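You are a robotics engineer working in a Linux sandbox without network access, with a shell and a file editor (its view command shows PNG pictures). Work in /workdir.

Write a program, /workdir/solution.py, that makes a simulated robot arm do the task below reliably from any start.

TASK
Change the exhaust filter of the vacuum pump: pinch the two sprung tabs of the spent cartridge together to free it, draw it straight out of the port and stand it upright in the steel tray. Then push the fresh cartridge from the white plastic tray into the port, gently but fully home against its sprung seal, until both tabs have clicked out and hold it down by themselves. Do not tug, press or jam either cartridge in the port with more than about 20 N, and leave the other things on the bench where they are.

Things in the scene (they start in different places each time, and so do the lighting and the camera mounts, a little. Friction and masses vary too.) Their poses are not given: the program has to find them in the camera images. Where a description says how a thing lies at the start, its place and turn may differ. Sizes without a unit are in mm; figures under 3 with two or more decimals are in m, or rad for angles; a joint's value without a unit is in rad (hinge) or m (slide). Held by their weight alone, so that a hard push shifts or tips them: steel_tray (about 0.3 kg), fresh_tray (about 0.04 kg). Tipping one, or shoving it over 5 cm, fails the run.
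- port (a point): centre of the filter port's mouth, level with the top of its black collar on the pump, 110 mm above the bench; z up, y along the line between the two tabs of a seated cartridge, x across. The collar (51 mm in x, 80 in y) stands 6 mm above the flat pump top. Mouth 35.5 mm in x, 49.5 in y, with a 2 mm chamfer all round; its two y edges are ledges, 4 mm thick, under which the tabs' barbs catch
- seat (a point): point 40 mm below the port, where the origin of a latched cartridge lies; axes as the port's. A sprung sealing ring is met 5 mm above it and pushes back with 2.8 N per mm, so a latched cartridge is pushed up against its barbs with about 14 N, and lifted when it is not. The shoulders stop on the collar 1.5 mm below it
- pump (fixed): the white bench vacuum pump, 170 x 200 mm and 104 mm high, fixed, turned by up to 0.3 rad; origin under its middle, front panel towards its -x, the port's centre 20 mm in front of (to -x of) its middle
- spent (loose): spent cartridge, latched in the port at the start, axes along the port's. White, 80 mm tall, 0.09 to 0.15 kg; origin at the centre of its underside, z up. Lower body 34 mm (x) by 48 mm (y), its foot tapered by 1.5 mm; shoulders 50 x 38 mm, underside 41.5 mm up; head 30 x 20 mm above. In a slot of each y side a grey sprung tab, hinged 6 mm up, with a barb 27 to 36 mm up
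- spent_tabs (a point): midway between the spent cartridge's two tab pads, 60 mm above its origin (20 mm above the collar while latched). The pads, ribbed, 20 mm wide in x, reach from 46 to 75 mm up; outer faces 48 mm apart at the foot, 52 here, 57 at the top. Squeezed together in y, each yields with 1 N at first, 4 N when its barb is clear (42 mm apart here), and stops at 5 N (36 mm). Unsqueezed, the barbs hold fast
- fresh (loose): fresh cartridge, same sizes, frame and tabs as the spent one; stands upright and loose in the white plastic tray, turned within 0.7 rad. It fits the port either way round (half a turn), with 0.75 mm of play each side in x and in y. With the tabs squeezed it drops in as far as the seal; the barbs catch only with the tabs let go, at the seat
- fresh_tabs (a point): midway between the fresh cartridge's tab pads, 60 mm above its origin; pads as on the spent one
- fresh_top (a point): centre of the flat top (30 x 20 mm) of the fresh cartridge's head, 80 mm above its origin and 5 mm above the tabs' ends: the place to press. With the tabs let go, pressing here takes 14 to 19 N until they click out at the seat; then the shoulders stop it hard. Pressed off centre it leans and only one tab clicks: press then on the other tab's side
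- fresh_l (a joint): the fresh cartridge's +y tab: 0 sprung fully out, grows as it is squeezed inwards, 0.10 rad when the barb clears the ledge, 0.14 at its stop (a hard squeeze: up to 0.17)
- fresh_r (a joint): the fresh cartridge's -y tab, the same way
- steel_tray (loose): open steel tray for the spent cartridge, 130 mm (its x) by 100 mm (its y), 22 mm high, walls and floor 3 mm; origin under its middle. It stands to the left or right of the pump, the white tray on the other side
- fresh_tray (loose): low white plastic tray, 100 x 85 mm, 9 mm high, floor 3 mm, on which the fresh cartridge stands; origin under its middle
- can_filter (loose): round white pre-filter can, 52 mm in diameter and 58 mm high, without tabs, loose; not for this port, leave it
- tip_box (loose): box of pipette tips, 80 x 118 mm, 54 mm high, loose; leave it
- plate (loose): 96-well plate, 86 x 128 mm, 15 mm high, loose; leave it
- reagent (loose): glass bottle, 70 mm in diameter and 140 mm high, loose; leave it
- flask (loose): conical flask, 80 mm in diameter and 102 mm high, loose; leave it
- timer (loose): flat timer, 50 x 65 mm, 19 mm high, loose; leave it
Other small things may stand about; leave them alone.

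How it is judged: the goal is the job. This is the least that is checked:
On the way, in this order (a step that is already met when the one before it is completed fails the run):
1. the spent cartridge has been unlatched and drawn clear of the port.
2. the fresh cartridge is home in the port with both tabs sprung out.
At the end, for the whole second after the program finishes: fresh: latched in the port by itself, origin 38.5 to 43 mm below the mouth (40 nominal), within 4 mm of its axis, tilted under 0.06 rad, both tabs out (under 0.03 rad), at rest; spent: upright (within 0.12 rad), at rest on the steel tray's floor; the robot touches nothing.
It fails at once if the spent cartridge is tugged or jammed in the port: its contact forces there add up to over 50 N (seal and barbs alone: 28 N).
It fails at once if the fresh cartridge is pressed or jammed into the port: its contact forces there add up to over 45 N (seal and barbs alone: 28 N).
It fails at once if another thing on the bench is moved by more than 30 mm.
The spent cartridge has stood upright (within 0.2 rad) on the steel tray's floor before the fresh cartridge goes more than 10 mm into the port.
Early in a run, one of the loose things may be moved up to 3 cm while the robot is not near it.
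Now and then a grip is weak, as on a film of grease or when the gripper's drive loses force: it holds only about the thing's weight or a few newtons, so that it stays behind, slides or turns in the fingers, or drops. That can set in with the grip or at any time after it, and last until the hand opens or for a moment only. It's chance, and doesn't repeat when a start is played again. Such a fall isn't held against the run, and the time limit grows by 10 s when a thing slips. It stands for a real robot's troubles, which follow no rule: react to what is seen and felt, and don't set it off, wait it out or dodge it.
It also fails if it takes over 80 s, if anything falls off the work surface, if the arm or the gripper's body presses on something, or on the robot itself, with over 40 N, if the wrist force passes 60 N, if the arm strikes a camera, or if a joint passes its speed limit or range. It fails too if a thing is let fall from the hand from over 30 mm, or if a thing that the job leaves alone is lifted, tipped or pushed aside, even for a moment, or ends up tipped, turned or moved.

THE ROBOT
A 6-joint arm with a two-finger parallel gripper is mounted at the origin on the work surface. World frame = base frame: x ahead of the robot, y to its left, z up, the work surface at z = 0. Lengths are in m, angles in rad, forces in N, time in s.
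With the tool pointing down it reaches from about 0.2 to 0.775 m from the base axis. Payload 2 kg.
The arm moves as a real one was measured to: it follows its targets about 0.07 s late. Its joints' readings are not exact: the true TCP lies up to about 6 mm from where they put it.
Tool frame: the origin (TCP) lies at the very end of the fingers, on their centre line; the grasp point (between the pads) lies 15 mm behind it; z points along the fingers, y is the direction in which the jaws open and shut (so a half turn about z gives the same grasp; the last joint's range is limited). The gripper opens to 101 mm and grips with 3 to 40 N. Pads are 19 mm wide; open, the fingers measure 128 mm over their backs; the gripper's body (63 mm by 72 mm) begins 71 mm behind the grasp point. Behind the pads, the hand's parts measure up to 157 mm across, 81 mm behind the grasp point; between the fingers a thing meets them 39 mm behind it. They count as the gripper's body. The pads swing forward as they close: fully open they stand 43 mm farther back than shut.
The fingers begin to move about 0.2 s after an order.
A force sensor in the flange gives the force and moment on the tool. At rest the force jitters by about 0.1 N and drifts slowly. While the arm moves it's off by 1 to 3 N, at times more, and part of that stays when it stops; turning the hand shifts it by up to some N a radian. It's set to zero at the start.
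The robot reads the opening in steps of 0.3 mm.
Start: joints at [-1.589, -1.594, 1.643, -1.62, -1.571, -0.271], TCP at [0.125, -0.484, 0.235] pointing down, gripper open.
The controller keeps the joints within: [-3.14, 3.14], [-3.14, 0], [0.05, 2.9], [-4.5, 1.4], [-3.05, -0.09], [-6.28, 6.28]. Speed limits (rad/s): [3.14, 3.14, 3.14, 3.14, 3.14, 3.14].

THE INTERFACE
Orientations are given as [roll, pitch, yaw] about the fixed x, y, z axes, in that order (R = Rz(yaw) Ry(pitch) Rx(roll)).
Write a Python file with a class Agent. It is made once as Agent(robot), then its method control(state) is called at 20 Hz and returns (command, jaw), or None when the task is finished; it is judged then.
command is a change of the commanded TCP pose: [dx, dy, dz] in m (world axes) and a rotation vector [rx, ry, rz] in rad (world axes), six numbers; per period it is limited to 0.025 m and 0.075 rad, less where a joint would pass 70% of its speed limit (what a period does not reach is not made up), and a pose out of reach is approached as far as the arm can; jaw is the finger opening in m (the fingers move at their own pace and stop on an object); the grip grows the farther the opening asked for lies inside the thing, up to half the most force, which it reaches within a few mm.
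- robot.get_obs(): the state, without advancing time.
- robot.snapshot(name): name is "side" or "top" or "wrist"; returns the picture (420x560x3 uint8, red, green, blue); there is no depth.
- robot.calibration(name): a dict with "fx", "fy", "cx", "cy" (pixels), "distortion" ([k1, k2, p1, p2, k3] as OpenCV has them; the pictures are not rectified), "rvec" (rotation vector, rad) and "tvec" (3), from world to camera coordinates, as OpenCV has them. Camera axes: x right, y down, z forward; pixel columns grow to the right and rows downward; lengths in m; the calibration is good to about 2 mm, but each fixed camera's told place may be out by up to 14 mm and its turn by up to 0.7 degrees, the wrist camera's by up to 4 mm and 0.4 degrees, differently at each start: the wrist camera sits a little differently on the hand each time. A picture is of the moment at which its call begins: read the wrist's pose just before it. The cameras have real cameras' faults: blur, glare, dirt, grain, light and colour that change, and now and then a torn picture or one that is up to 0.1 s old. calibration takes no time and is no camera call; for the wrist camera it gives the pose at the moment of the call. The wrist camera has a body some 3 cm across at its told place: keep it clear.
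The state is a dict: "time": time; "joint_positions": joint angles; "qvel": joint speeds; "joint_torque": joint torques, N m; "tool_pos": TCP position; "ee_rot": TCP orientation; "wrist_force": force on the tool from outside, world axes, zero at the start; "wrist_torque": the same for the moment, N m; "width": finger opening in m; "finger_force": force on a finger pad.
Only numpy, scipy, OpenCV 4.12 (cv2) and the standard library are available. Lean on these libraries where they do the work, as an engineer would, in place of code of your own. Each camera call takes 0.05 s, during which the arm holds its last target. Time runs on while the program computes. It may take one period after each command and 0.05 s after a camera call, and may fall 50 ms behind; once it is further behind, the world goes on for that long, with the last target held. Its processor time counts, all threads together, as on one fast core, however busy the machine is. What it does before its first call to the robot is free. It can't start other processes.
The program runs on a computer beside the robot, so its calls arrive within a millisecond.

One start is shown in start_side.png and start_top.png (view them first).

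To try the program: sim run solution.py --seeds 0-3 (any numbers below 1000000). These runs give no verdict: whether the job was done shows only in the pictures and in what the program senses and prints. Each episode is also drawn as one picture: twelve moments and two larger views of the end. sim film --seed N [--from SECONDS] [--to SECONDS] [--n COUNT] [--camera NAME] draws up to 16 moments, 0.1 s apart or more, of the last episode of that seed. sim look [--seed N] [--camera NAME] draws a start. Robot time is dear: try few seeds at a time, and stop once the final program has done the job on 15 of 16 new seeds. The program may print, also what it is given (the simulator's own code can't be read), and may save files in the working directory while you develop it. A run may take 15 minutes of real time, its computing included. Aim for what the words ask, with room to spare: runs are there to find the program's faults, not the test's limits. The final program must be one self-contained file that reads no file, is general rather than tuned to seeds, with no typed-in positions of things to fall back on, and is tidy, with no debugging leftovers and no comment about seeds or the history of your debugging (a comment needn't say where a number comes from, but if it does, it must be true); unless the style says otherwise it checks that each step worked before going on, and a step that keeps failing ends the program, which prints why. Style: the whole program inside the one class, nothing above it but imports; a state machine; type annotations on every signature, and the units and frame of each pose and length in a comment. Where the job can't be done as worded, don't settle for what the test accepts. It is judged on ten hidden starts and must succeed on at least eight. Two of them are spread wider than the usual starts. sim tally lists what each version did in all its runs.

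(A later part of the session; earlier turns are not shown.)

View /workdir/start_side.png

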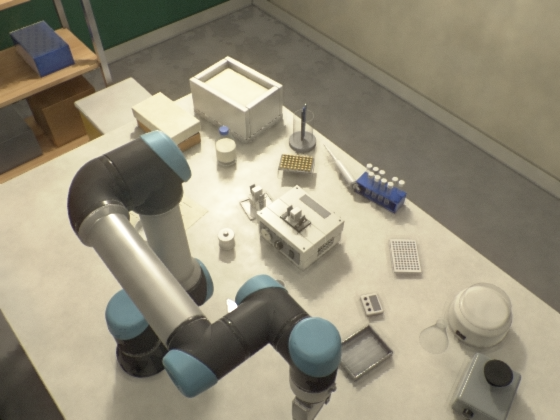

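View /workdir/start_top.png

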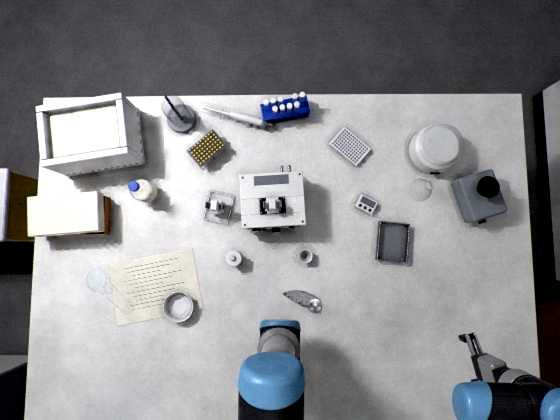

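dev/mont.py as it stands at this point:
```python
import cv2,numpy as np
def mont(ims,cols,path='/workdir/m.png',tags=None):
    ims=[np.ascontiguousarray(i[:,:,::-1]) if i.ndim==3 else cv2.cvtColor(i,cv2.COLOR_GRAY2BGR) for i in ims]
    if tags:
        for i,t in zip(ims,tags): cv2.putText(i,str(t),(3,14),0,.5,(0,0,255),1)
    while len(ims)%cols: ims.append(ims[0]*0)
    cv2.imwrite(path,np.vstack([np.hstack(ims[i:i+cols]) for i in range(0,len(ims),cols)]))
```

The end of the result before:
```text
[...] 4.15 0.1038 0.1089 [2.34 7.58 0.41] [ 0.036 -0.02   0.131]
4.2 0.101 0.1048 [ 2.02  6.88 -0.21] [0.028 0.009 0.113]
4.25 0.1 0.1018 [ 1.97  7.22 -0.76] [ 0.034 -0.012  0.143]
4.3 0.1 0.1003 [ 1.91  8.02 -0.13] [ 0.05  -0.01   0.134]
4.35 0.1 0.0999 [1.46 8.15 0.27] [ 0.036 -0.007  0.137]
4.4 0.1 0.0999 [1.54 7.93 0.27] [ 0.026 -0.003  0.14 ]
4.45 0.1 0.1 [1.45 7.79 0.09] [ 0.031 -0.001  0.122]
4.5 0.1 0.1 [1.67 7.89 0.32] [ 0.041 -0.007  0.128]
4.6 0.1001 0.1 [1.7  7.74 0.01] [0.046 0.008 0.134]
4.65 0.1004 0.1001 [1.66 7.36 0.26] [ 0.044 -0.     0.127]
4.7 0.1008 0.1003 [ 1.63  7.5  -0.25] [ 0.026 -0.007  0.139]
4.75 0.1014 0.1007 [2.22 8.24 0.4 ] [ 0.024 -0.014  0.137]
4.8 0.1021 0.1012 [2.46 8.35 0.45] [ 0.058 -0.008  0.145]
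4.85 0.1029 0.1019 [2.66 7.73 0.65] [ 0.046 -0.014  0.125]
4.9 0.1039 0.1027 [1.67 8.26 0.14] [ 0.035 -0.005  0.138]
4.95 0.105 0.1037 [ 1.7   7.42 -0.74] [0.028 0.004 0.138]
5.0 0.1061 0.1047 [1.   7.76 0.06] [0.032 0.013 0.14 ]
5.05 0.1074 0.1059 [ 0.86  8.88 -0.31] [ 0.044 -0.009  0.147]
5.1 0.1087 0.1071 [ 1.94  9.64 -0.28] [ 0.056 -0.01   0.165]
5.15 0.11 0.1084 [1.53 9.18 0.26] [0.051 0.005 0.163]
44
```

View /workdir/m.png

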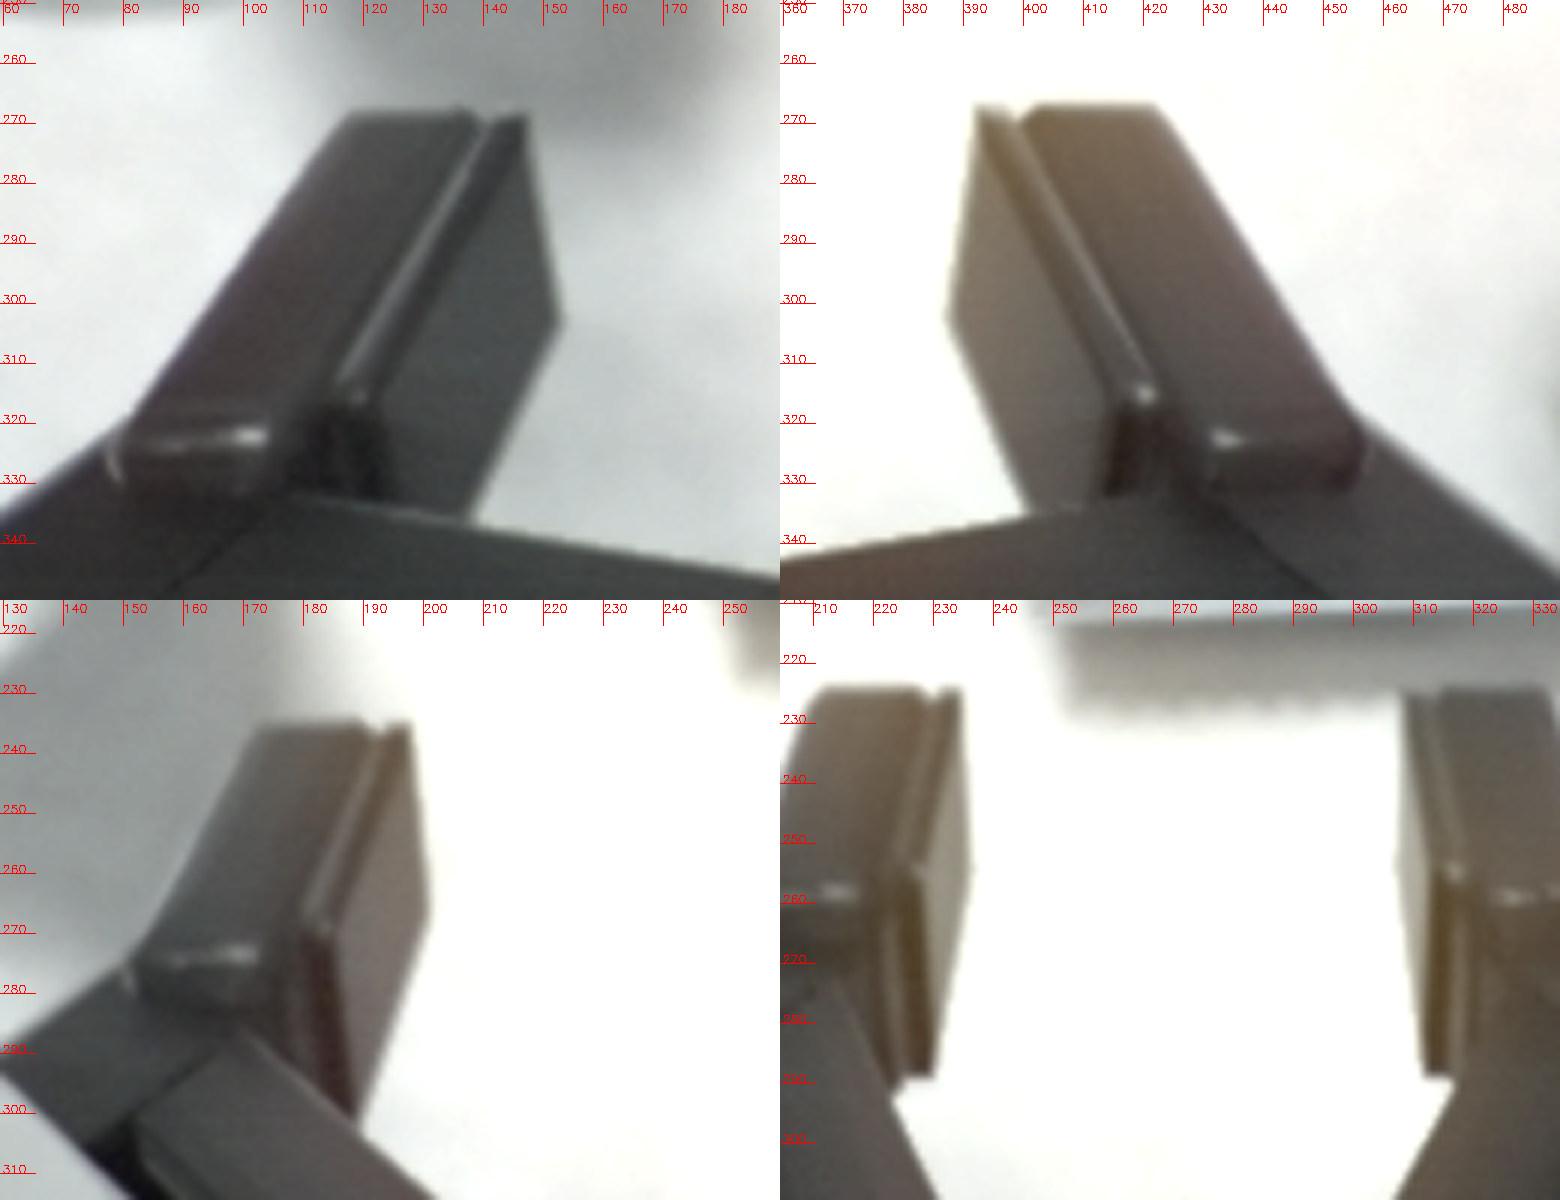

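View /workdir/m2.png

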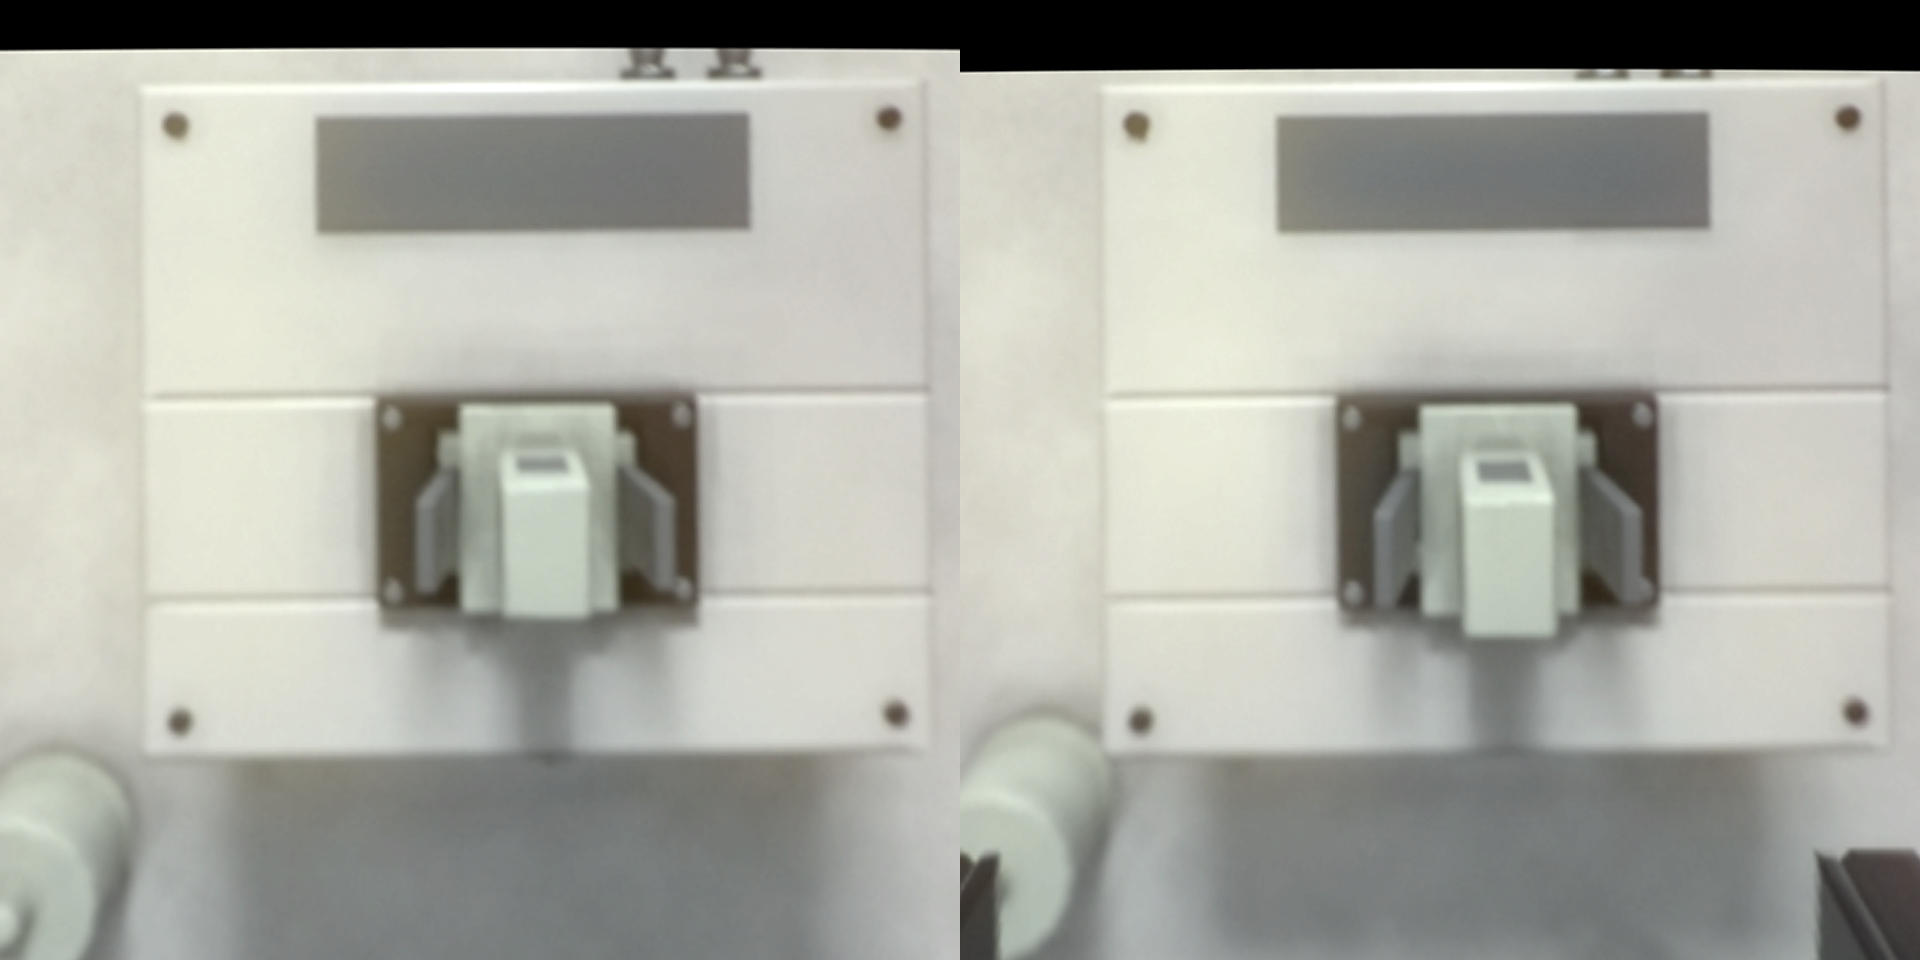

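```bash
cd /workdir; cat > dev/vis.py <<'E'
import cv2
import numpy as np
from numpy.lib.stride_tricks import sliding_window_view
from scipy.optimize import least_squares
from scipy.spatial.transform import Rotation
from types import SimpleNamespace
class V:
    DARK, EITHER, BRIGHT, HIDES = -1, 0, 1, 2
    @staticmethod
    def pose(position, yaw=0.0):
        T=np.eye(4);T[:3,:3]=Rotation.from_euler('z',yaw).as_matrix();T[:3,3]=position;return T
    @staticmethod
    def rigid(position, rotvec):
        T=np.eye(4);T[:3,:3]=cv2.Rodrigues(np.asarray(rotvec,float))[0];T[:3,3]=position;return T
    @staticmethod
    def yaw_of(T): return float(np.arctan2(T[1,0],T[0,0]))
    def make_view(self,image,cal,blur=1.0):
        grey=cv2.GaussianBlur(image.astype(np.float32).mean(axis=2),(0,0),blur)
        level=cv2.blur(grey,(21,21))+10.0
        gx=cv2.Sobel(grey,cv2.CV_32F,1,0,scale=1/8)/level;gy=cv2.Sobel(grey,cv2.CV_32F,0,1,scale=1/8)/level
        K=np.array([[cal['fx'],0,cal['cx']],[0,cal['fy'],cal['cy']],[0,0,1.]])
        return SimpleNamespace(image=image,grey=grey,gx=gx,gy=gy,K=K,dist=np.asarray(cal['distortion'],float),from_world=self.rigid(cal['tvec'],cal['rvec']),votes=None)
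    def project(self,view,pose,points):
        T=view.from_world@pose
        return cv2.projectPoints(np.ascontiguousarray(points,float),cv2.Rodrigues(T[:3,:3])[0],T[:3,3].copy(),view.K,view.dist)[0][:,0]
    def outline(self,view,model,pose,spacing):
        eye=np.linalg.inv(view.from_world@pose)[:3,3]
        centres,halves=model[:,:3]/1000,model[:,3:6]/2000
        turns=Rotation.from_euler('x',model[:,6:7]).as_matrix()
        eyes=np.einsum('bij,bi->bj',turns,eye-centres)
        step=spacing*np.linalg.norm(eye)/view.K[0,0]
        pts,along,owner=[],[],[]
        for box in np.flatnonzero(model[:,7]!=self.HIDES):
            half=halves[box]
            for a,b,c in ((0,1,2),(1,2,0),(2,0,1)):
                n=int(round(2*half[a]/step))
                for sb,sc in ((1,1),(1,-1),(-1,1),(-1,-1)):
                    if n and (sb*eyes[box,b]>half[b])!=(sc*eyes[box,c]>half[c]):
                        p=np.zeros((n,3));p[:,a]=((np.arange(n)+.5)*2/n-1)*half[a];p[:,b]=sb*half[b];p[:,c]=sc*half[c]
                        pts.append(p@turns[box].T+centres[box]);along+= [turns[box][:,a]]*n;owner+=[box]*n
        pts,along,owner=np.vstack(pts),np.array(along),np.array(owner)
        local=np.einsum('bij,nbi->nbj',turns,pts[:,None]-centres)
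        inner=np.maximum(halves-2e-4,0);ray=eyes-local+1e-12
        t1,t2=(-inner-local)/ray,(inner-local)/ray
        hidden=(np.maximum(np.minimum(t1,t2).max(2),0)<np.maximum(t1,t2).min(2)).any(1)
        n=len(pts)
        uv=self.project(view,pose,np.vstack([pts,pts+1e-3*along,centres]))
        normal=(uv[n:2*n]-uv[:n])@np.array([[0,1.],[-1,0]]);normal/=np.linalg.norm(normal,axis=1,keepdims=True)+1e-9
        normal*=np.sign(((uv[2*n:][owner]-uv[:n])*normal).sum(1))[:,None]
        tone=model[owner,7];normal[tone==self.DARK]*=-1
        keep=~hidden
        return pts[keep],uv[:n][keep],normal[keep],(tone!=self.EITHER)[keep]
    PAD=200
    def votes(self,view):
        if view.votes is None:
            size,angle=cv2.cartToPolar(view.gx,view.gy)
            w=size/(size+0.02)
            c,s=np.cos(angle),np.sin(angle)
            maps=np.zeros((32,size.shape[0]+2*self.PAD,size.shape[1]+2*self.PAD),np.float32)
            inner=maps[:,self.PAD:-self.PAD,self.PAD:-self.PAD]
            for k in range(8):
                d=c*np.float32(np.cos(k*np.pi/8))+s*np.float32(np.sin(k*np.pi/8));d2=d*d
                inner[k]=w*d*d2*d2;inner[k+8]=-inner[k]
                inner[k+16]=inner[k+24]=w*(d2*d2*d2-0.31)
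            view.votes=maps
        return view.votes
    def search(self,view,model,guesses,radius,spacing=5,stride=1):
        found=[]
        maps=self.votes(view)
        for guess in guesses:
            T=view.from_world@guess
            r=min(int(radius*view.K[0,0]/T[2,3])+1,self.PAD//2)
            _,uv,normal,signed=self.outline(view,model,guess,spacing)
            k=np.round(np.arctan2(normal[:,1],normal[:,0])*8/np.pi).astype(int)%16+16*~signed
            win=sliding_window_view(maps,(2*r+1,2*r+1),axis=(1,2))[...,::stride,::stride]
            u,v=np.clip(np.round(uv).astype(int)+self.PAD-r,0,[win.shape[2]-1,win.shape[1]-1]).T
            score=win[k,v,u].mean(0)
            _,best,_,at=cv2.minMaxLoc(score)
            anchor=guess[:3,:3]@(model[0,:3]/1000)+guess[:3,3]
            pixel=self.project(view,np.eye(4),anchor[None])[0]+np.array(at)*stride-r
            pose=guess.copy();pose[:3,3]+=self.unproject(view,pixel,anchor[2])-anchor
            found.append((best,pose))
        return [found[i] for i in np.argsort([-f[0] for f in found])]
    def unproject(self,view,pixel,z):
        T=np.linalg.inv(view.from_world)
        ray=T[:3,:3]@np.append(cv2.undistortPoints(pixel.reshape(1,1,2),view.K,view.dist),1)
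        return T[:3,3]+ray*(z-T[2,3])/ray[2]
    def refine(self,view,model,guess,sigma,reaches=(5,3,2,1.5)):
        sigma=np.asarray(sigma,float);free=sigma>0;x=np.zeros(free.sum())
        def moved(x):
            d=np.zeros(6);d[free]=x*sigma[free];T=self.rigid(d[:3],d[3:]);T[:3,:3]=T[:3,:3]@guess[:3,:3];T[:3,3]+=guess[:3,3];return T
        for reach in reaches:
            pts,uv,normal,signed=self.outline(view,model,moved(x),3)
            off=np.arange(-reach-.5,reach+.6,.5)
            g=(uv[:,None]+off[:,None]*normal[:,None]).astype(np.float32)
            slope=cv2.remap(view.gx,g,None,cv2.INTER_CUBIC)*normal[:,:1]+cv2.remap(view.gy,g,None,cv2.INTER_CUBIC)*normal[:,1:]
            slope=np.where(signed[:,None],slope,np.abs(slope))
            l,m,r=slope[:,:-2],slope[:,1:-1],slope[:,2:]
            peaks=np.where((m>=l)&(m>r)&(m>0),m,0)
            i=(np.sqrt(peaks)*np.exp(-.5*(off[1:-1]/reach)**2)).argmax(1);j=np.arange(len(i))
            l,m,r,s=l[j,i],m[j,i],r[j,i],peaks[j,i]
            shift=off[1:-1][i]+np.clip(.25*(r-l)/np.maximum(2*m-l-r,1e-9),-.25,.25)
            w=s/(s+.02);target=uv+shift[:,None]*normal
            def res(x): return np.append(w*((self.project(view,moved(x),pts)-target)*normal).sum(1),.3*x)
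            fit=least_squares(res,x,loss='cauchy',f_scale=reach/4,max_nfev=6,xtol=1e-3);x=fit.x
        err=((self.project(view,moved(x),pts)-target)*normal).sum(1)
        self.dbg=(target,w,err)
        return float(np.mean((s>.008)&(np.abs(err)<1.2))),moved(x)
    def cartridge(s,tabs=(0,0),sh=47.,th=3.):
        rows=[[0,0,80,30,20,0,0,s.BRIGHT],[0,0,(80+sh)/2,30,20,80-sh,0,s.EITHER],[0,0,(41.5+sh)/2,50,38,sh-41.5,0,s.BRIGHT],[0,0,20.75,34,48,41.5,0,s.HIDES]]
        for side,a in zip((1,-1),tabs):
            rows.append([0,side*(26.25-th/2-54.5*a),60.5,20,th,29.3,side*(a-.154),s.DARK])
        return np.array(rows,float)
    def pump(s):
        rows=[[0,0,-3,51,80,6,0,s.DARK],[82,0,-6,30,110,0,0,s.DARK]]
        rows+=[[x,y,-5.5,5.5,5.5,0,0,s.DARK] for x in (95,-55) for y in (90,-90)]
        return np.array(rows,float)
    def fingers(s,w):
        back=s.setback(w)*1000
        return np.array([[0,side*(w*500+6.5),-back-15,19,13,30,0,s.DARK] for side in (1,-1)])
    def setback(s,w): return np.sqrt(.055**2-.0033**2)-np.sqrt(.055**2-(.0033+w/2)**2)
    def draw(self,view,model,pose,c=None,r=75,f=5,gain=None):
        _,uv,n,sg=self.outline(view,model,pose,3)
        if c is None: c=uv.mean(0)
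        M=np.array([[f,0,(r-c[0])*f],[0,f,(r-c[1])*f]],float)
        im=cv2.warpAffine(view.image,M,(int(2*r*f),int(2*r*f)),flags=cv2.INTER_CUBIC)
        im=np.clip(im*(250/np.percentile(im,99)),0,255).astype('uint8')
        for p,s in zip(uv,sg): cv2.circle(im,tuple(np.round(M@np.r_[p,1]).astype(int)),1,(255,0,0) if s else (0,90,255),-1)
        return im
E
cat > dev/t1.py <<'E'
import pickle,sys,time;sys.path.insert(0,'dev');from mont import *;from vis import *
np.set_printoptions(precision=2,suppress=True)
L,tr=pickle.load(open('data/p1.pkl','rb'));v=V();out=[]
def tool(st):
    T=np.eye(4);T[:3,:3]=Rotation.from_euler('xyz',st['ee_rot']).as_matrix();T[:3,3]=st['tool_pos'];return T
for i in [1,5,9]+list(range(10,17)):
    tag,st,c,im=L[i];vw=v.make_view(im,c);T=tool(st);m=v.fingers(st['width'])
    q,P=v.refine(vw,m,T,[.004]*3+[0]*3,(12,8,5,3,2,1.5));print(tag,q,(np.linalg.inv(T)@P)[:3,3]*1000, v.setback(st['width']))
    if i==10: off=(np.linalg.inv(T)@P)[:3,3]
    if i in(10,15): out.append(v.draw(vw,m,P,c=(130,300) if i==10 else None))
for i in range(1,9):
    tag,st,c,im=L[i];t=time.time();vw=v.make_view(im,c);T=tool(st)
    vw.from_world=vw.from_world@v.pose(T[:3,:3]@off)
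    if i<5:
        m=v.cartridge();f=v.search(vw,m,[v.pose([.399,-.361,.003],y) for y in np.arange(-.9,.9,.1)],.04,stride=2)
        q,P=v.refine(vw,m,f[0][1],[.01,.01,.004,0,0,.2])
    else:
        m=v.pump();cm=v.cartridge();cm[:,2]-=40;m2=m.copy();m2=np.vstack([m,cm]);m2[len(m):,7]=2
        f=v.search(vw,m2,[v.pose([.567,.037,.11],y) for y in np.arange(.1,.45,.04)],.03,stride=2)
        q,P=v.refine(vw,m2,f[0][1],[.01,.01,.004,.01,.01,.2]);print('   pump',q,P[:3,3]*1000,v.yaw_of(P),P[:2,2]*1000)
        m3=np.vstack([cm,m]);m3[len(cm):,7]=2
        if i==6: out.append(v.draw(vw,m2,P,r=187.5,f=2))
        q,P=v.refine(vw,m3,P,[.01,.01,.004,0,0,.2]);m=m3
    print(tag,round(f[0][0],2),round(q,2),P[:3,3]*1000,v.yaw_of(P),time.time()-t)
    if i in(3,4,7): out.append(v.draw(vw,m,P))
mont(out,3)
E
python3 dev/t1.py
```

View /workdir/m.png

```text
fresh0.2 0.4935897435897436 [-3.94 -4.07 -3.02] 0.043022560853857486
port0.26 0.5064102564102564 [-4.12 -4.08 -3.  ] 0.043022560853857486
steel0.2 0.5064102564102564 [-4.08 -4.1  -2.89] 0.043022560853857486
steel0.1 0.532051282051282 [-4.15 -4.07 -3.02] 0.043022560853857486
jaw0.08 0.5512820512820513 [-3.73 -4.27 -2.95] 0.02103173434316026
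jaw0.07 0.5512820512820513 [-3.34 -4.38 -3.35] 0.01536069235657856
jaw0.06 0.5641025641025641 [-2.67 -4.23 -4.06] 0.011116870222193112
jaw0.05 0.6858974358974359 [-3.98 -4.28 -2.68] 0.0077653681227782614
jaw0.037 0.6794871794871795 [-4.13 -4.21 -1.9 ] 0.00440662595375009
jaw0.02 0.34459459459459457 [-2.3  -3.53  7.26] 0.0015453342008119458
fresh0.2 0.32 0.62 [ 403.25 -383.72  -10.63] 0.08827409343503362 0.11076664924621582
fresh0.13 0.29 0.61 [ 403.46 -383.81   -9.1 ] 0.08732749735800174 0.04808521270751953
fresh0.1 0.29 0.63 [ 403.38 -383.92   -8.57] 0.08725974751126225 0.050347328186035156
freshrot 0.25 0.58 [ 404.26 -385.11   -8.  ] 0.051166685905906166 0.0493166446685791
   pump 0.8954545454545455 [580.45  21.69 103.35] 0.28967635891697985 [19.7   4.03]
port0.26 0.68 0.65 [570.67  16.65  71.28] 0.27906004866270495 0.06380462646484375
   pump 0.8308270676691729 [580.58  21.64 103.51] 0.2894597517148344 [15.91  2.02]
port0.19 0.6 0.54 [579.15  20.96  98.24] 0.302684690223511 0.07991433143615723
   pump 0.8233333333333334 [580.54  21.61 103.57] 0.289213375542584 [14.16  0.41]
port0.165 0.62 0.53 [579.47  21.26  99.6 ] 0.29550019260756333 0.0726010799407959
   pump 0.8406374501992032 [580.24  21.61 103.48] 0.2888044971560971 [13.75  7.69]
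portrot 0.4 0.67 [580.14  19.86  99.6 ] 0.2789066339017156 0.06563329696655273
```

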